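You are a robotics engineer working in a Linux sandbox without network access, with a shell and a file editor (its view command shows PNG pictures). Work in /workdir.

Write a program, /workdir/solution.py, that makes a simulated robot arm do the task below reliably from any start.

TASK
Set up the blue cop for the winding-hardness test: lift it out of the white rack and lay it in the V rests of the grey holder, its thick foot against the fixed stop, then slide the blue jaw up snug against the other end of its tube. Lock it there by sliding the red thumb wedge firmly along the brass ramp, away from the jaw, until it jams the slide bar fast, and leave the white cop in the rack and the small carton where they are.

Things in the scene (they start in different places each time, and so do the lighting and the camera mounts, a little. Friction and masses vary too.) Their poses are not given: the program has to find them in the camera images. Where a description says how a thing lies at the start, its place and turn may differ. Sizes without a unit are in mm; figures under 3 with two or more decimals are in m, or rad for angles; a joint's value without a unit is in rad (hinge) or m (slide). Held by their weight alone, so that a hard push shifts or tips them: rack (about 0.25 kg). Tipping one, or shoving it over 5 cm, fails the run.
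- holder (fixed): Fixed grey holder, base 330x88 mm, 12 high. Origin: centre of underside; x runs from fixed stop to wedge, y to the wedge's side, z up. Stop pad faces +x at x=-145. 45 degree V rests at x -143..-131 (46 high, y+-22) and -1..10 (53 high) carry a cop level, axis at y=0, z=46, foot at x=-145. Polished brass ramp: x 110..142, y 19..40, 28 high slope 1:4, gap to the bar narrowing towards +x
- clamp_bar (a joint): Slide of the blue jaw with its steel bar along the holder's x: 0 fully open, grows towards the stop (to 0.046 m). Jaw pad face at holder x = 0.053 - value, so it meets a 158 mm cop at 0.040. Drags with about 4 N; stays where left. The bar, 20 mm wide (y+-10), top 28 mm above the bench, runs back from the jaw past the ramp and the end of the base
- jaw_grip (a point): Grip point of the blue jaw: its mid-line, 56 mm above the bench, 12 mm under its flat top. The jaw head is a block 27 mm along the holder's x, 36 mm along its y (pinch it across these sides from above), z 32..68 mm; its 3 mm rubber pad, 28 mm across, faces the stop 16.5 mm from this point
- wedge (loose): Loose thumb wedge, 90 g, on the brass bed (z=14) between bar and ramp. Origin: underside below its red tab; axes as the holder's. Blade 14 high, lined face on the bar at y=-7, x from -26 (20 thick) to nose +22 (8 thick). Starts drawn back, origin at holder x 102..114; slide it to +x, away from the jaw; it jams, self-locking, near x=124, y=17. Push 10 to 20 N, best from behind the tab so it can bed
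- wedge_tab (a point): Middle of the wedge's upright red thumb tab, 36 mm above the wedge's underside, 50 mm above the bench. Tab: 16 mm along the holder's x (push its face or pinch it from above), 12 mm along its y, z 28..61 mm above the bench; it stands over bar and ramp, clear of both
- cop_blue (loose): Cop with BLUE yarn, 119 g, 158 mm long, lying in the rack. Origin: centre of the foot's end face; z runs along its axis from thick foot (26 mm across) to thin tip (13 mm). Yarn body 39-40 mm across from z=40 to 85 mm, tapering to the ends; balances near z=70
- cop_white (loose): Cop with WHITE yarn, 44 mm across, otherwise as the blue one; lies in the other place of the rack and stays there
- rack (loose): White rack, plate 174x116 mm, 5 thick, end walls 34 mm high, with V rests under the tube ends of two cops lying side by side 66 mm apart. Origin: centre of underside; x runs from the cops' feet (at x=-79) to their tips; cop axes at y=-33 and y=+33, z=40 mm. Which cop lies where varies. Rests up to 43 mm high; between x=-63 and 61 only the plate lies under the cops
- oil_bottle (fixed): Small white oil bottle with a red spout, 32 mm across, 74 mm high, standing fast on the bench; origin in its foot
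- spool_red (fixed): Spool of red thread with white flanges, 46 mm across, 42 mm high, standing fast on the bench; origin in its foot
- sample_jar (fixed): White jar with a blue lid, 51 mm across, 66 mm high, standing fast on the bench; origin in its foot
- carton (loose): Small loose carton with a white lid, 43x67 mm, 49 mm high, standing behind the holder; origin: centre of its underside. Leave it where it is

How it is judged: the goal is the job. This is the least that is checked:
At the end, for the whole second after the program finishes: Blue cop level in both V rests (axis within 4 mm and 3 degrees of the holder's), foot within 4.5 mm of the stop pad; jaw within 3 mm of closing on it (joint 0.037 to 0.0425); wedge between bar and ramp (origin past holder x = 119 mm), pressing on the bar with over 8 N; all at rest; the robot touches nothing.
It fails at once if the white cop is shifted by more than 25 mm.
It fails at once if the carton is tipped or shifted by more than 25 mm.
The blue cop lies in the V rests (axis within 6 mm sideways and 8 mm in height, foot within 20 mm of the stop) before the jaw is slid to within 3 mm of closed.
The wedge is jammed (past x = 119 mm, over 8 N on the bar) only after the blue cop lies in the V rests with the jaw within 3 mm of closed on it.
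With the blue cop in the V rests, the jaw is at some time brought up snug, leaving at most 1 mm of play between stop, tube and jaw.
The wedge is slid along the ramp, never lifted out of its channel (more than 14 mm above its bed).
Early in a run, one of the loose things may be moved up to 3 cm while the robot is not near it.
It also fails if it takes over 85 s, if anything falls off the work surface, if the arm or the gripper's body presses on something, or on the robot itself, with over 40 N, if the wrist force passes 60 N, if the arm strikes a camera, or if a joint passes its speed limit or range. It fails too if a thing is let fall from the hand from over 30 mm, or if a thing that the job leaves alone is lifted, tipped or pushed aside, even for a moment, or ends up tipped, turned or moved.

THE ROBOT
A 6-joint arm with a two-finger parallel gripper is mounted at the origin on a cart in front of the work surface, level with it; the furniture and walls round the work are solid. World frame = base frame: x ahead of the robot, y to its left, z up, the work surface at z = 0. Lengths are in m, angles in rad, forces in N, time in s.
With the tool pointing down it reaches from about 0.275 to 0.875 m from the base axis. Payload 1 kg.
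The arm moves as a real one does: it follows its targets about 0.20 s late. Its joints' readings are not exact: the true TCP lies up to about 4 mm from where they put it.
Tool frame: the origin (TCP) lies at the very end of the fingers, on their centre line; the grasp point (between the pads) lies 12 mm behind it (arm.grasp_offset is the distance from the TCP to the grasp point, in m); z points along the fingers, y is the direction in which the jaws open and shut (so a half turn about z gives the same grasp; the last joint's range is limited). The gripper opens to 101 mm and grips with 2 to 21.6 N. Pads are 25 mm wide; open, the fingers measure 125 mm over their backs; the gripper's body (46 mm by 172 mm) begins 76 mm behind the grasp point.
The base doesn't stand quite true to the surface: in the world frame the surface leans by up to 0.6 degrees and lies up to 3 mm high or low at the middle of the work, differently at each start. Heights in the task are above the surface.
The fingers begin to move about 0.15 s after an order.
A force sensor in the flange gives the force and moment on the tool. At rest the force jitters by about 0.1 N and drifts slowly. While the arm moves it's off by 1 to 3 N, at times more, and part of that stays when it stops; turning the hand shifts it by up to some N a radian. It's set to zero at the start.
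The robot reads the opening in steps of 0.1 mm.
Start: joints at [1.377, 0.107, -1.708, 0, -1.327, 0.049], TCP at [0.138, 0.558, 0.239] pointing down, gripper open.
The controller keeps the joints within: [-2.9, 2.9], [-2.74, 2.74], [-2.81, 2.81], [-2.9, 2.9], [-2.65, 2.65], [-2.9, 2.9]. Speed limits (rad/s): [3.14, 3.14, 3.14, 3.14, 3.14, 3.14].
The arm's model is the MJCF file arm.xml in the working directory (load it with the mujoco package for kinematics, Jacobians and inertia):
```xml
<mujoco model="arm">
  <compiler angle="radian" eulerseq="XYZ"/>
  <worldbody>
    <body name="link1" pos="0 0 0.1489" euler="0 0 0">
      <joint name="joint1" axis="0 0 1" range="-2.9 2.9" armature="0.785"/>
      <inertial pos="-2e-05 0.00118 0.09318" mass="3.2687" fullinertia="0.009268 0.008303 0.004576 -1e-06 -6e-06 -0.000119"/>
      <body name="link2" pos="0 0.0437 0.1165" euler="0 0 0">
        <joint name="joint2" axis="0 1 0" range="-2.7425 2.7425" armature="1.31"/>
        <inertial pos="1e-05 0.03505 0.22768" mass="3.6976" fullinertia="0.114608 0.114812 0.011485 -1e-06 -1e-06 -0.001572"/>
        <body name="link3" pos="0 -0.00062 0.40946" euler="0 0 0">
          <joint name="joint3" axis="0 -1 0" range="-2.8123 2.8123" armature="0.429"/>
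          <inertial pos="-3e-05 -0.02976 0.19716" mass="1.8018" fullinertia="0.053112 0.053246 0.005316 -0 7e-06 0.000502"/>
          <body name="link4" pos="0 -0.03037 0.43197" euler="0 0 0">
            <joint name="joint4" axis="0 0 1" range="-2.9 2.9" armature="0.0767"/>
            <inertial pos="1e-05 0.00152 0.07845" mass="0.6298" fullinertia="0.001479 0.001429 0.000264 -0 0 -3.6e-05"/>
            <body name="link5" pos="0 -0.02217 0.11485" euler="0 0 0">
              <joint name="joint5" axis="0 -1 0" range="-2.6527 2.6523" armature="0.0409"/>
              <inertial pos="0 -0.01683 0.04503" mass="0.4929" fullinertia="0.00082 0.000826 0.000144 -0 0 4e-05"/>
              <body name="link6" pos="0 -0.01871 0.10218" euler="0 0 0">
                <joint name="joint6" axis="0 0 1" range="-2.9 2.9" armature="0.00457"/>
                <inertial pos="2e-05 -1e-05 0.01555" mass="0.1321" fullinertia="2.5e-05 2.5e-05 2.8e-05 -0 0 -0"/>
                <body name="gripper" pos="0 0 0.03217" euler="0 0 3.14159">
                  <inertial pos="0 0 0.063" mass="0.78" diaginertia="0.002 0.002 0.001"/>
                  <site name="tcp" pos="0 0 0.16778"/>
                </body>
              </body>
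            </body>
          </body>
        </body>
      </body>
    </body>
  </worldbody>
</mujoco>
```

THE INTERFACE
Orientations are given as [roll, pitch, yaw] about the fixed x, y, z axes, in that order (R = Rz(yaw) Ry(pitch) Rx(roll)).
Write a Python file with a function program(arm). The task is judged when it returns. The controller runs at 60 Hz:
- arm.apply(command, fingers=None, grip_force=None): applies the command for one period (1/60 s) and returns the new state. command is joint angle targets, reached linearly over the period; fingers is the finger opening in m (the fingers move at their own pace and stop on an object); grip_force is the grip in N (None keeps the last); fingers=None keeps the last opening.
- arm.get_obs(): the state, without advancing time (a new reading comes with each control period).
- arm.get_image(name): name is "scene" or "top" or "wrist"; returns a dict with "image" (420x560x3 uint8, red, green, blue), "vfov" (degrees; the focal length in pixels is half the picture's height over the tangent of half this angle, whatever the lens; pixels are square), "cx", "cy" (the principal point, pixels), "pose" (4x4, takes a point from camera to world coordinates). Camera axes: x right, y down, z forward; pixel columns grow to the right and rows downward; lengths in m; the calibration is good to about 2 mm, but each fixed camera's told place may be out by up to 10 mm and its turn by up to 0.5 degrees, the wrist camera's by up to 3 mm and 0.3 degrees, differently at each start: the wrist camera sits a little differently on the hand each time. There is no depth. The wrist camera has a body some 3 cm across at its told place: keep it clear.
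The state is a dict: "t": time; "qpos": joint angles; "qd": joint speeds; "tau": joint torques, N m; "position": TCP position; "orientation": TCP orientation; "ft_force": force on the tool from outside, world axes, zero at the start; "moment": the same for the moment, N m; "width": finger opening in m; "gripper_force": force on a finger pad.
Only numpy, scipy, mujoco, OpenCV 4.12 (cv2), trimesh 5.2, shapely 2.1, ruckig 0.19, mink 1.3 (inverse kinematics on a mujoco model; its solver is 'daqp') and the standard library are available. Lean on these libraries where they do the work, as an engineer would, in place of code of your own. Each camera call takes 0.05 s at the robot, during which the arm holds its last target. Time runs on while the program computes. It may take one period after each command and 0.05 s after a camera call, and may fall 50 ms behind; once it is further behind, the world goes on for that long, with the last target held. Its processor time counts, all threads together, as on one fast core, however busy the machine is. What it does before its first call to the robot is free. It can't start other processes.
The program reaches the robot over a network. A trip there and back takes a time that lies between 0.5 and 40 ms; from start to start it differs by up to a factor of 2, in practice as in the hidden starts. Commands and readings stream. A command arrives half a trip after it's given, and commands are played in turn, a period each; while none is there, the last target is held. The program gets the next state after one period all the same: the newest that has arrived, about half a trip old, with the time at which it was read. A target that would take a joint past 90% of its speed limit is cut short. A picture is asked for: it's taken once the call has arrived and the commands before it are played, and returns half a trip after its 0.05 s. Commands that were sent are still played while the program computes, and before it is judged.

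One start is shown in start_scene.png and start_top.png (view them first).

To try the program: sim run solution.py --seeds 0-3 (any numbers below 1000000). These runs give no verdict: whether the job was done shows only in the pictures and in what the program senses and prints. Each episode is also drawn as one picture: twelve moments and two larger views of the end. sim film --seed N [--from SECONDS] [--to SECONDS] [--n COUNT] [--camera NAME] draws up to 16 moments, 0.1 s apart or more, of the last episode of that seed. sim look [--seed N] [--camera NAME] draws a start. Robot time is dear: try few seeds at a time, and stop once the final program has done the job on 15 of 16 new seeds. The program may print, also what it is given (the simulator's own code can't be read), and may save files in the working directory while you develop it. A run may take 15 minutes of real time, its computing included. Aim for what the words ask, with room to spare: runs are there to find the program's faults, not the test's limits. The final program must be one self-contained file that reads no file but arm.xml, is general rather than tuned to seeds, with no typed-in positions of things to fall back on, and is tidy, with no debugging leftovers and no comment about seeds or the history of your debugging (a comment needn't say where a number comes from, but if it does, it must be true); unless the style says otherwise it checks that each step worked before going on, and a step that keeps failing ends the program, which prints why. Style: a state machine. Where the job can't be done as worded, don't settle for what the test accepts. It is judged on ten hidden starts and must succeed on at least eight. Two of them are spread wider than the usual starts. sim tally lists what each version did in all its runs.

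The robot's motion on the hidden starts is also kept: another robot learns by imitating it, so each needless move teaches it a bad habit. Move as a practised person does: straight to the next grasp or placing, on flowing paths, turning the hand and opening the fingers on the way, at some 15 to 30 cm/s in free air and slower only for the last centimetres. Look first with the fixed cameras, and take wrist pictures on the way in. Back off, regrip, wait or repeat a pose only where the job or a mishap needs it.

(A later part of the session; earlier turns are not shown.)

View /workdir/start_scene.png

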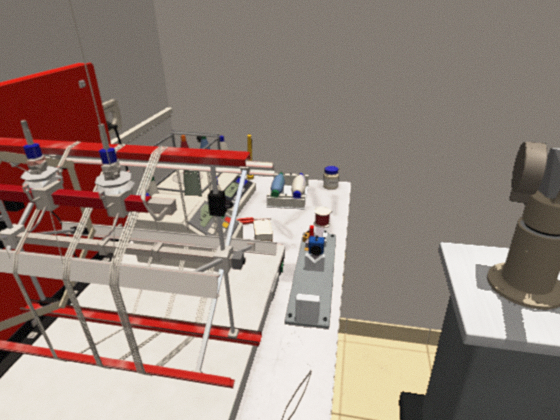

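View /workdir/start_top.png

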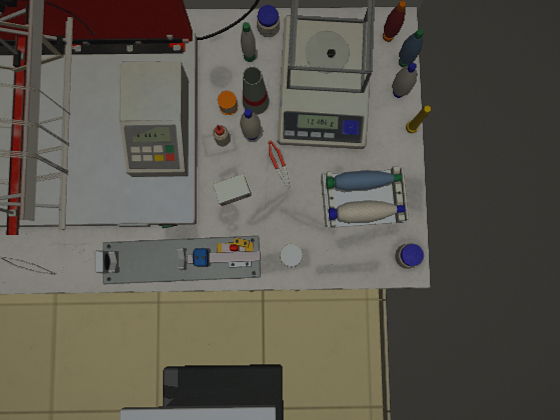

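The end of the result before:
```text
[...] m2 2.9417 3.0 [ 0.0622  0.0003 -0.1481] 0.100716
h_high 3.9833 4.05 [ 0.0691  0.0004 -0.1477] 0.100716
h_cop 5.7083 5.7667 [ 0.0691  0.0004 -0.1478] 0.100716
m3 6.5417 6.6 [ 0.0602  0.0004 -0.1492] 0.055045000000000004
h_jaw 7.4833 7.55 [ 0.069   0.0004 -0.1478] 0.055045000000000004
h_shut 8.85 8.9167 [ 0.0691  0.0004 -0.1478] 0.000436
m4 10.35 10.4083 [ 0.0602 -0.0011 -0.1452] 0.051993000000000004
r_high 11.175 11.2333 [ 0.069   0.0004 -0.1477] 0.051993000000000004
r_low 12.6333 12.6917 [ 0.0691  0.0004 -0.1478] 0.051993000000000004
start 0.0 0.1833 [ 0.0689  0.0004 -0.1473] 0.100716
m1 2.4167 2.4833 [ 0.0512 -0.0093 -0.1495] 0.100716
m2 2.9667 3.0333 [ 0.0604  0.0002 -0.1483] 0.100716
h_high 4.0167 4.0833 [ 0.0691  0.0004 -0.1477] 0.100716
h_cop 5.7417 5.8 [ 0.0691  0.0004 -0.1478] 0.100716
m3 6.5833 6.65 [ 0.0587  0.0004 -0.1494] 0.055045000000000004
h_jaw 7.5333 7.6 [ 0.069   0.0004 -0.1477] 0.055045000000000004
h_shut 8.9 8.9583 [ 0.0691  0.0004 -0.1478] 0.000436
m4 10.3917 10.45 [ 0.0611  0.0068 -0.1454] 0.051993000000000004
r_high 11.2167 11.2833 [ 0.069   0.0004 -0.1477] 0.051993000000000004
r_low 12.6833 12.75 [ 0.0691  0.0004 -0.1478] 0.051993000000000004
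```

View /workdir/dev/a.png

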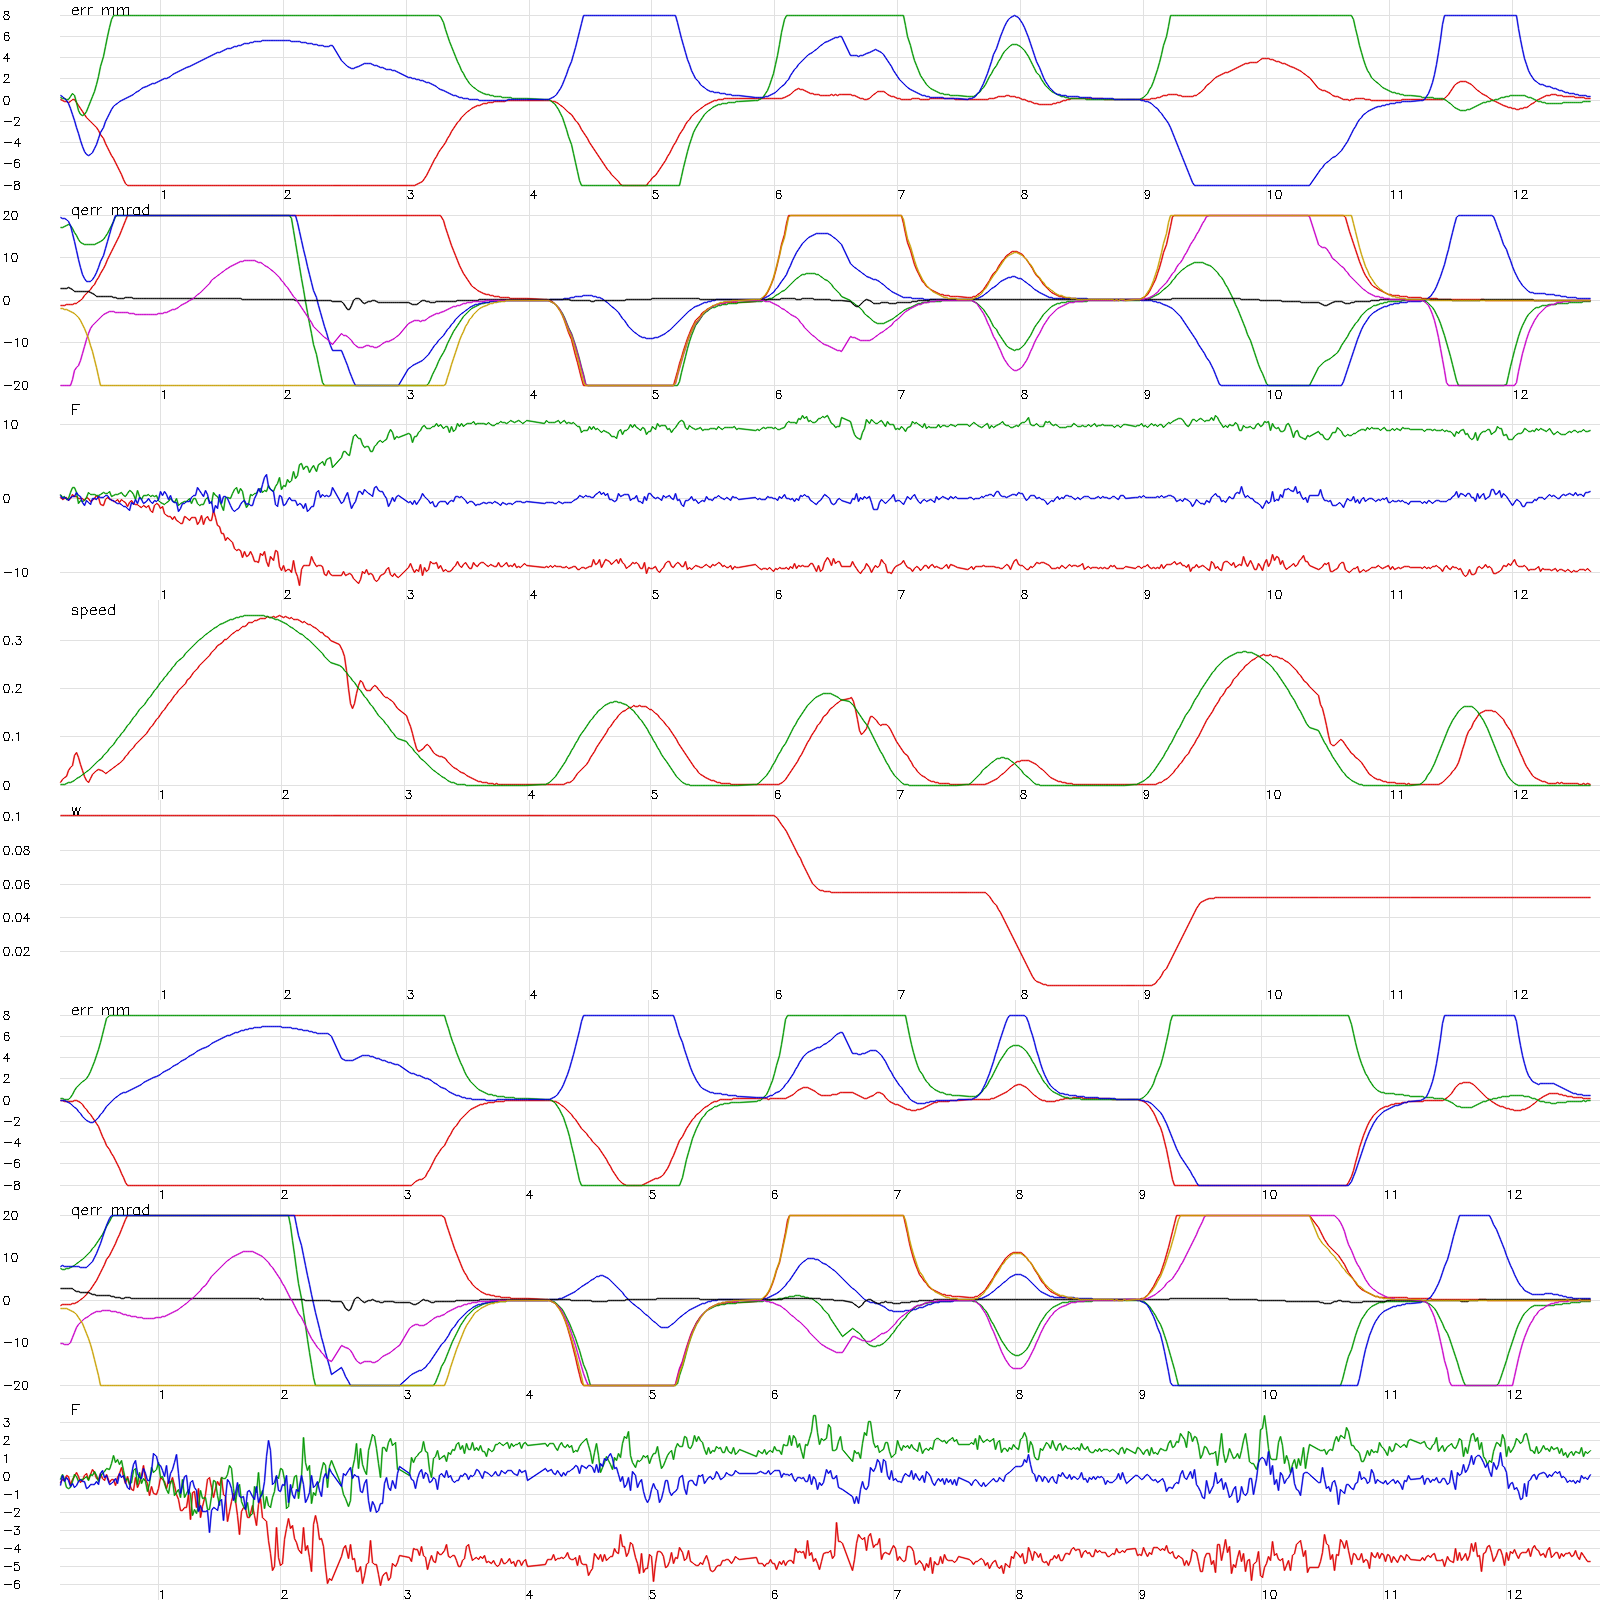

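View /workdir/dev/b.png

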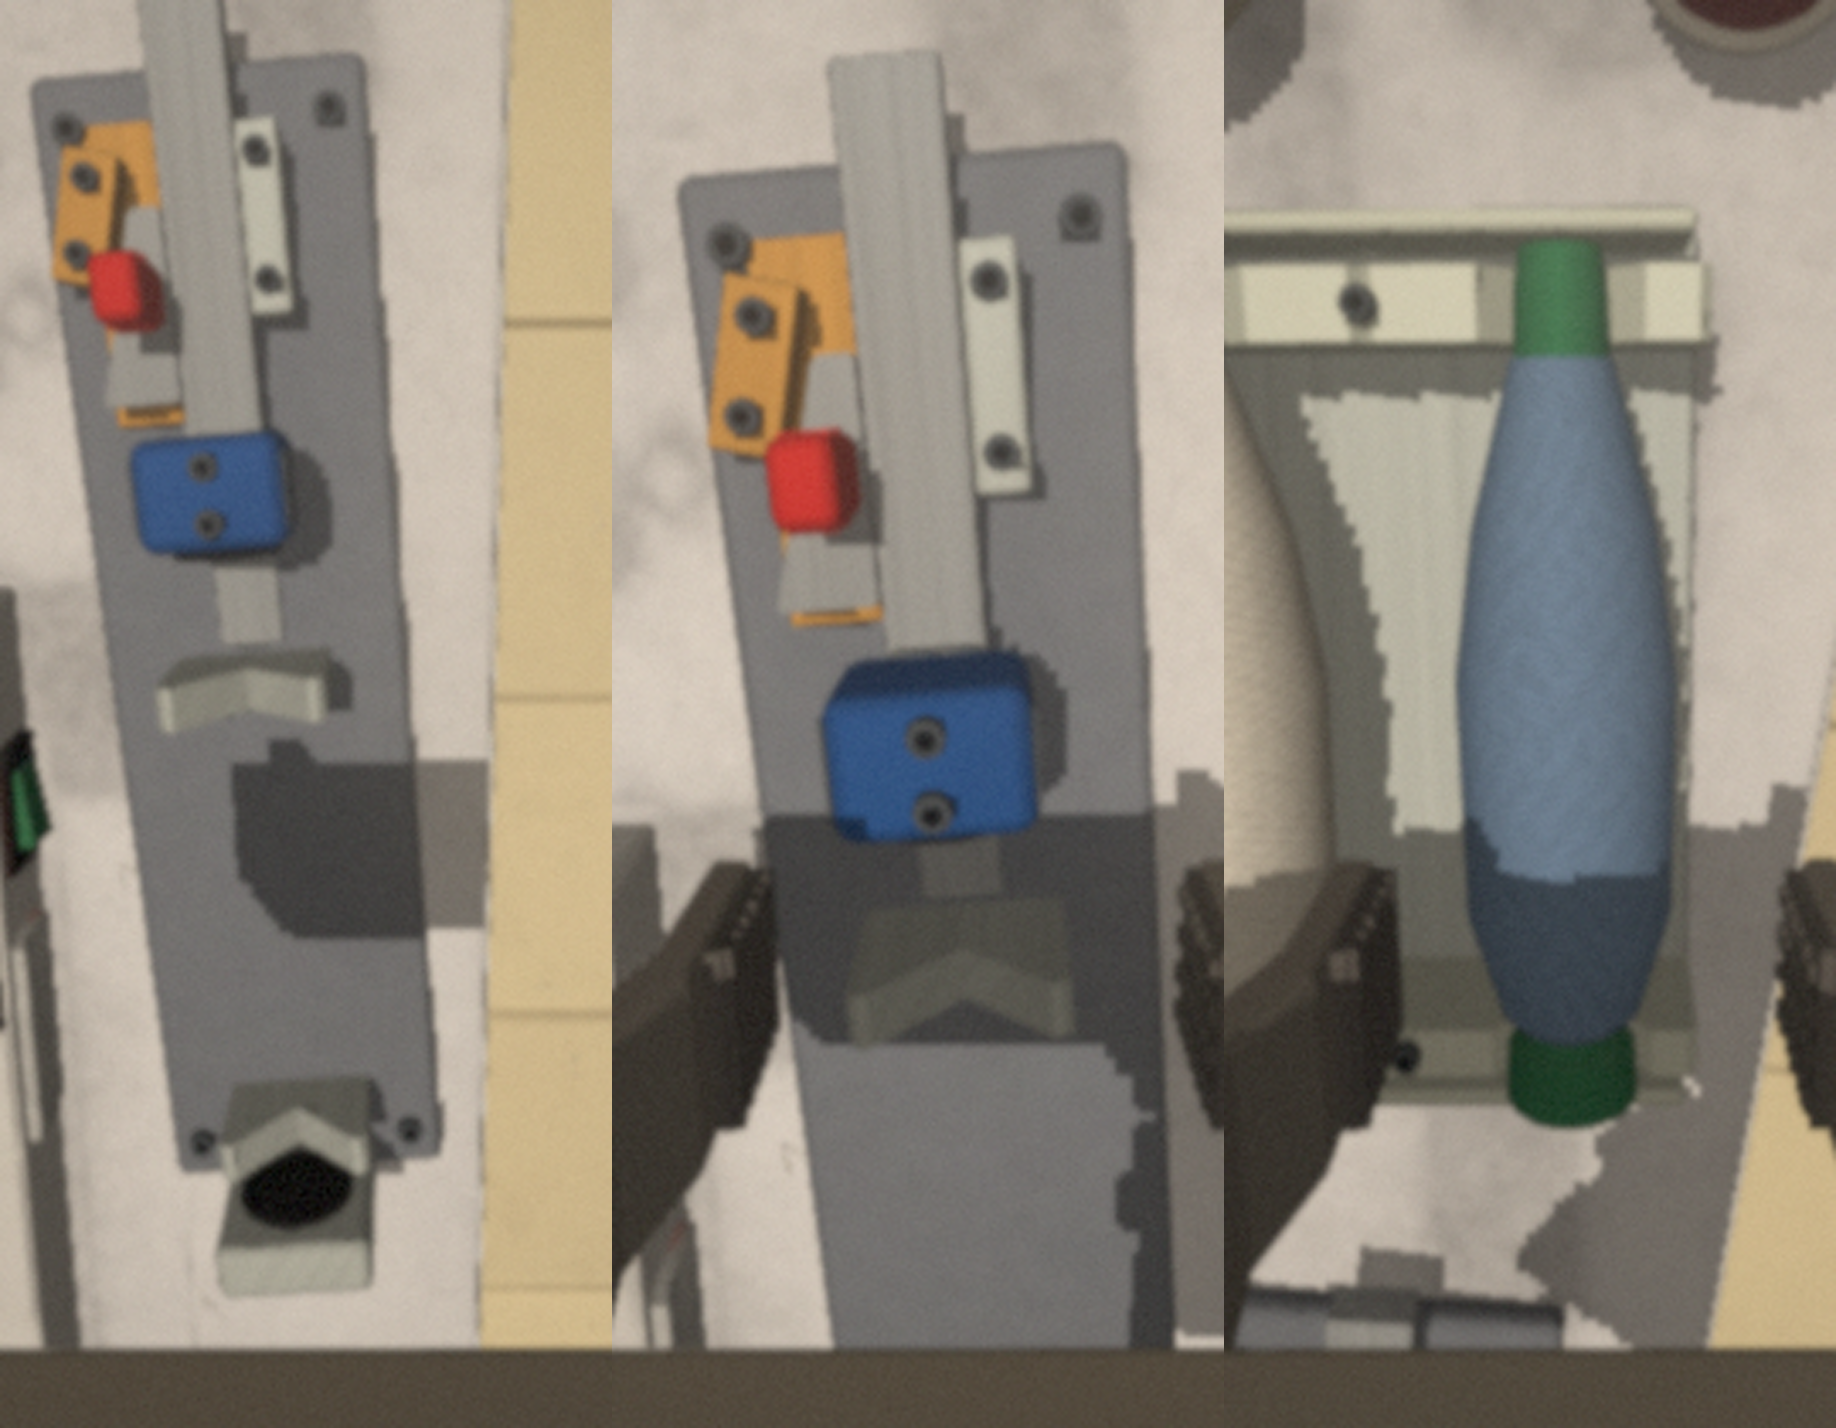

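```bash
cd /workdir; cat > dev/ba.py <<'E'
import pickle,glob,numpy as np,cv2,sys
from scipy.optimize import least_squares
from scipy.spatial.transform import Rotation as Ro
np.set_printoptions(precision=2,suppress=True,linewidth=170)
f=210/np.tan(np.radians(63.3239/2)); C=np.array([282.4059,213.8465])
def T6(p):
    T=np.eye(4);T[:3,:3]=Ro.from_rotvec(p[3:6]).as_matrix();T[:3,3]=p[:3];return T
def proj(T,P,k=0):
    Q=(P-T[:3,3])@T[:3,:3]; u=Q[:,:2]/Q[:,2:]; return C+f*u*(1+k*(u**2).sum(1,keepdims=True)),Q[:,2]
def back(T,uv,z):
    r=np.c_[(np.array(uv)-C)/f,np.ones(len(uv))]@T[:3,:3].T; o=T[:3,3]; return o+r*((np.reshape(z,(-1,1))-o[2])/r[:,2:])
runs=[{c['tag']:c for c in pickle.load(open(x,'rb'))[1]} for x in sorted(glob.glob('dev/s_*.pkl'))]
if __name__=='__main__':
    c=runs[0]['h_high']; z=lambda p:np.array(p)/3.4+[170,0]-0.35
    cor=back(c['pose'],z([(30,80),(362,52),(440,1160),(182,1172)]),0.012)
    o=cor.mean(0); ax=(cor[0]+cor[1]-cor[2]-cor[3]); print(np.linalg.norm(ax)/2*1e3,np.linalg.norm(cor[0]-cor[1])*1e3,np.linalg.norm(cor[2]-cor[3])*1e3); ax/=np.linalg.norm(ax)
    R=np.c_[ax,np.cross([0,0,1],ax),[0,0,1]]; print(o*1e3,np.degrees(np.arctan2(ax[1],ax[0])))
    S=back(c['pose'],z([(67,128),(329,107),(409,1130),(203,1141),(86,177),(77,254),(255,150),(267,280),(202,467),(208,524)]),np.array([14]*4+[30]*4+[70]*2)/1e3)
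    print((S-o*[1,1,0])@R*1e3)
E
python3 dev/ba.py
```

```text
331.1401288862353 86.88568038525149 86.53550183990791
[461.42  31.75  12.  ] -85.77348829445022
[[ 153.05   35.01   14.  ]
 [ 152.92  -33.84   14.  ]
 [-152.91  -33.76   14.  ]
 [-151.99   34.41   14.  ]
 [ 137.81   28.17   30.  ]
 [ 120.04   33.02   30.  ]
 [ 140.83  -14.91   30.  ]
 [ 110.22  -14.84   30.  ]
 [  65.99    1.03   70.  ]
 [  52.76    1.13   70.  ]]
```

```bash
cd /workdir; cat > dev/ba2.py <<'E'
from ba import *
S0=np.array([(153,34,14),(153,-34,14),(-153,-34,14),(-153,34,14),(138,28,30),(120,33,30),(141,-15,30),(110,-15,30),(66,0,70),(53,0,70)])/1e3
def dots(c,uv,dep,rad):
    g=np.log(c['image'].astype(np.float32).max(2)+12); out=[]
    for (u,v),d in zip(uv,dep):
        s=f/d*1e-3
        R=cv2.GaussianBlur(g,(0,0),2.2*s)-cv2.GaussianBlur(g,(0,0),1.1*s)
        r=int(rad*s); u,v=int(round(u)),int(round(v))
        if not(r+2<u<557-r and r+2<v<395-r): out.append((np.nan,np.nan,0)); continue
        W=R[v-r:v+r+1,u-r:u+r+1]; j,i=np.unravel_index(W.argmax(),W.shape); j+=v-r;i+=u-r
        sp=lambda a,b,c:0.5*(a-c)/(a-2*b+c)
        out.append((i+sp(*R[j,i-1:i+2]),j+sp(*R[j-1:j+2,i]),R[j,i]))
    return np.array(out)
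H0=[np.array([.4614,.0317,0,0,0,np.radians(-85.77)])]
c=runs[1]['h_high']; b=back(c['pose'],[(1346-1120,32),(1423-1120,37),(1400-1120,334),(1339-1120,331)],0.014); ax=b[0]+b[1]-b[2]-b[3]
H0.append(np.r_[b.mean(0)[:2],0,0,0,np.arctan2(ax[1],ax[0])])
jaw0=[0,-0.013]
obs=[];ims=[]
for r,run in enumerate(runs):
    for tag in['h_high','h_cop','h_jaw','h_shut','m2','m3','m1']:
        c=run[tag];S=S0.copy();S[8:,0]+=jaw0[r];T=T6(H0[r]);P=S@T[:3,:3].T+T[:3,3];uv,dep=proj(c['pose'],P);D=dots(c,uv,dep,4.5)
        im=c['image'][...,::-1].copy()
        for k in range(10):
            if D[k,2]>0.06: obs.append((r,tag,k,D[k,:2])); cv2.circle(im,tuple(np.int32(D[k,:2])),5,(0,255,0))
        print(r,tag,D[:,2]); ims.append(im[:,130:400])
cv2.imwrite('dev/a.png',np.vstack([np.hstack(ims[:7]),np.hstack(ims[7:])]))
def unpack(x):
    a,bb,h,=x[:3]; S=np.vstack([[(a,bb,h),(a,-bb,h),(-a,-bb,h),(-a,bb,h)],x[3:21].reshape(6,3)])
    return S,x[21:33].reshape(2,6),x[33:45].reshape(2,6),x[45],x[46]
def res(x,ob):
    S,H,E,k,dj=unpack(x);out=[]
    for r,tag,i,uv in ob:
        T=T6(H[r]);p=S[i]+[dj*(r==1 and i>7),0,0]
        out+=list(proj(runs[r][tag]['pose']@T6(E[r]),(T[:3,:3]@p+T[:3,3])[None],k)[0][0]-uv)
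    return np.array(out)
x0=np.r_[S0[0],S0[4:].ravel(),np.ravel(H0),np.zeros(12),0,-0.013]
st=[o for o in obs if o[1][0]=='h']
def full(x):
    S,H,E,k,dj=unpack(x)
    return np.r_[res(x,st)/0.3,E[:,:3].ravel()/0.002,E[:,3:].ravel()/0.003,(x[2]-0.014)/1e-5]
s=least_squares(full,x0,loss='soft_l1',x_scale=0.001); S,H,E,k,dj=unpack(s.x)
print(S*1e3,H*1e3,E*1e3,k,dj,sep='\n')
for o,e in zip(obs,res(s.x,obs).reshape(-1,2)): print(o[:3],e,end=' | ')
E
python3 dev/ba2.py
```

View /workdir/dev/a.png

```text
0 h_high [0.16 0.14 0.23 0.21 0.25 0.27 0.24 0.25 0.22 0.2 ]
0 h_cop [0.   0.   0.15 0.28 0.   0.   0.   0.   0.   0.23]
0 h_jaw [0.17 0.14 0.   0.   0.27 0.29 0.27 0.28 0.32 0.27]
0 h_shut [0.16 0.15 0.   0.   0.29 0.31 0.28 0.29 0.33 0.1 ]
0 m2 [0.   0.   0.23 0.22 0.   0.28 0.   0.24 0.21 0.19]
0 m3 [0.   0.   0.29 0.25 0.   0.   0.   0.26 0.24 0.23]
0 m1 [0.   0.   0.17 0.19 0.   0.   0.   0.   0.   0.  ]
1 h_high [0.27 0.24 0.26 0.25 0.4  0.42 0.36 0.37 0.22 0.2 ]
1 h_cop [0.   0.   0.27 0.28 0.   0.   0.   0.   0.24 0.25]
1 h_jaw [0.29 0.28 0.   0.   0.45 0.51 0.39 0.36 0.15 0.18]
1 h_shut [0.31 0.32 0.   0.   0.46 0.48 0.41 0.39 0.18 0.15]
1 m2 [0.   0.   0.23 0.21 0.   0.   0.   0.33 0.27 0.31]
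1 m3 [0.   0.   0.28 0.29 0.   0.   0.   0.37 0.3  0.28]
1 m1 [0.   0.   0.18 0.18 0.   0.   0.   0.   0.   0.  ]
[[ 151.19   33.97   14.  ]
 [ 151.19  -33.97   14.  ]
 [-151.19  -33.97   14.  ]
 [-151.19   33.97   14.  ]
 [ 136.85   27.54   30.63]
 [ 119.4    31.9    30.88]
 [ 139.7   -15.94   31.08]
 [ 109.56  -16.01   32.93]
 [  65.81   -1.03   71.51]
 [  52.82   -0.71   70.18]]
[[  462.18    31.71     4.74   -14.78    15.57 -1501.95]
 [  453.21   -14.03    -0.34   -24.87    -7.39 -1640.54]]
[[-0.   -0.01 -0.01 -0.65 -2.74  4.65]
 [ 0.05 -0.01 -0.01 -0.12 -3.9   0.42]]
0.015327872439671647
-0.008470596997633553
(0, 'h_high', 0) [0.23 0.25] | (0, 'h_high', 1) [0.17 0.86] | (0, 'h_high', 2) [-0.21  0.59] | (0, 'h_high', 3) [ 0.12 -0.1 ] | (0, 'h_high', 4) [-0.22 -0.26] | (0, 'h_high', 5) [-0.29 -0.18] | (0, 'h_high', 6) [ 0.01 -0.1 ] | (0, 'h_high', 7) [-0.09 -0.22] | (0, 'h_high', 8) [-0.1   0.06] | (0, 'h_high', 9) [0.13 0.17] | (0, 'h_cop', 2) [-0.02  0.09] | (0, 'h_cop', 3) [ 0.44 -0.72] | (0, 'h_cop', 9) [ 0.04 -0.14] | (0, 'h_jaw', 0) [-3.26 -5.17] | (0, 'h_jaw', 1) [-0.24  0.87] | (0, 'h_jaw', 4) [0.31 0.35] | (0, 'h_jaw', 5) [0.2  0.18] | (0, 'h_jaw', 6) [ 0.08 -0.12] | (0, 'h_jaw', 7) [ 0.02 -0.08] | (0, 'h_jaw', 8) [ 0.08 -0.09] | (0, 'h_jaw', 9) [-0.13 -0.52] | (0, 'h_shut', 0) [-3.29 -5.82] | (0, 'h_shut', 1) [-0.08  1.02] | (0, 'h_shut', 4) [0.3  0.23] | (0, 'h_shut', 5) [ 0.23 -0.03] | (0, 'h_shut', 6) [-0.06 -0.07] | (0, 'h_shut', 7) [ 0.13 -0.15] | (0, 'h_shut', 8) [0.18 0.05] | (0, 'h_shut', 9) [-9.11  8.7 ] | (0, 'm2', 2) [-0.35 -0.23] | (0, 'm2', 3) [-0.02 -0.81] | (0, 'm2', 5) [-0.63 -1.65] | (0, 'm2', 7) [-0.41 -1.83] | (0, 'm2', 8) [-0.32 -1.43] | (0, 'm2', 9) [-0.31 -0.62] | (0, 'm3', 2) [-0.5   0.64] | (0, 'm3', 3) [ 0.22 -0.59] | (0, 'm3', 7) [ 0.31 -0.61] | (0, 'm3', 8) [ 0.3  -0.58] | (0, 'm3', 9) [-0.11 -0.02] | (0, 'm1', 2) [-0.44 -2.51] | (0, 'm1', 3) [-0.18 -2.73] | (1, 'h_high', 0) [ 0.19 -0.57] | (1, 'h_high', 1) [-0.03  0.35] | (1,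 'h_high', 2) [0.29 0.06] | (1, 'h_high', 3) [-0.09 -0.17] | (1, 'h_high', 4) [-0.44 -0.07] | (1, 'h_high', 5) [-0.25  0.1 ] | (1, 'h_high', 6) [0.01 0.08] | (1, 'h_high', 7) [-0.1   0.36] | (1, 'h_high', 8) [ 0.12 -0.08] | (1, 'h_high', 9) [-0.04 -0.22] | (1, 'h_cop', 2) [0.76 0.17] | (1, 'h_cop', 3) [-0.09 -0.  ] | (1, 'h_cop', 8) [0.3 0. ] | (1, 'h_cop', 9) [-0.38  0.54] | (1, 'h_jaw', 0) [ 0.02 -0.28] | (1, 'h_jaw', 1) [-0.06  0.02] | (1, 'h_jaw', 4) [-0.05 -0.17] | (1, 'h_jaw', 5) [-0.13 -0.39] | (1, 'h_jaw', 6) [-0.05  0.15] | (1, 'h_jaw', 7) [0.15 0.07] | (1, 'h_jaw', 8) [-0.3 -1.6] | (1, 'h_jaw', 9) [  0.8 -12.4] | (1, 'h_shut', 0) [ 0.26 -0.62] | (1, 'h_shut', 1) [0.06 0.32] | (1, 'h_shut', 4) [-0.03 -0.12] | (1, 'h_shut', 5) [0.06 0.14] | (1, 'h_shut', 6) [-0.02  0.06] | (1, 'h_shut', 7) [-0.23  0.09] | (1, 'h_shut', 8) [-0.46  4.94] | (1, 'h_shut', 9) [7.29 0.17] | (1, 'm2', 2) [-0.96  0.73] | (1, 'm2', 3) [-0.3   0.46] | (1, 'm2', 7) [-0.82  0.29] | (1, 'm2', 8) [-0.62  0.99] | (1, 'm2', 9) [ 4.78 -8.18] | (1, 'm3', 2) [-0.59  0.51] | (1, 'm3', 3) [-0.04 -0.27] | (1, 'm3', 7) [0.25 0.63] | (1, 'm3', 8) [0.36 0.8 ] | (1, 'm3', 9) [-0.37  0.67] | (1, 'm1', 2) [-1.22  0.39] | (1, 'm1', 3) [0.16 1.73] |
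```

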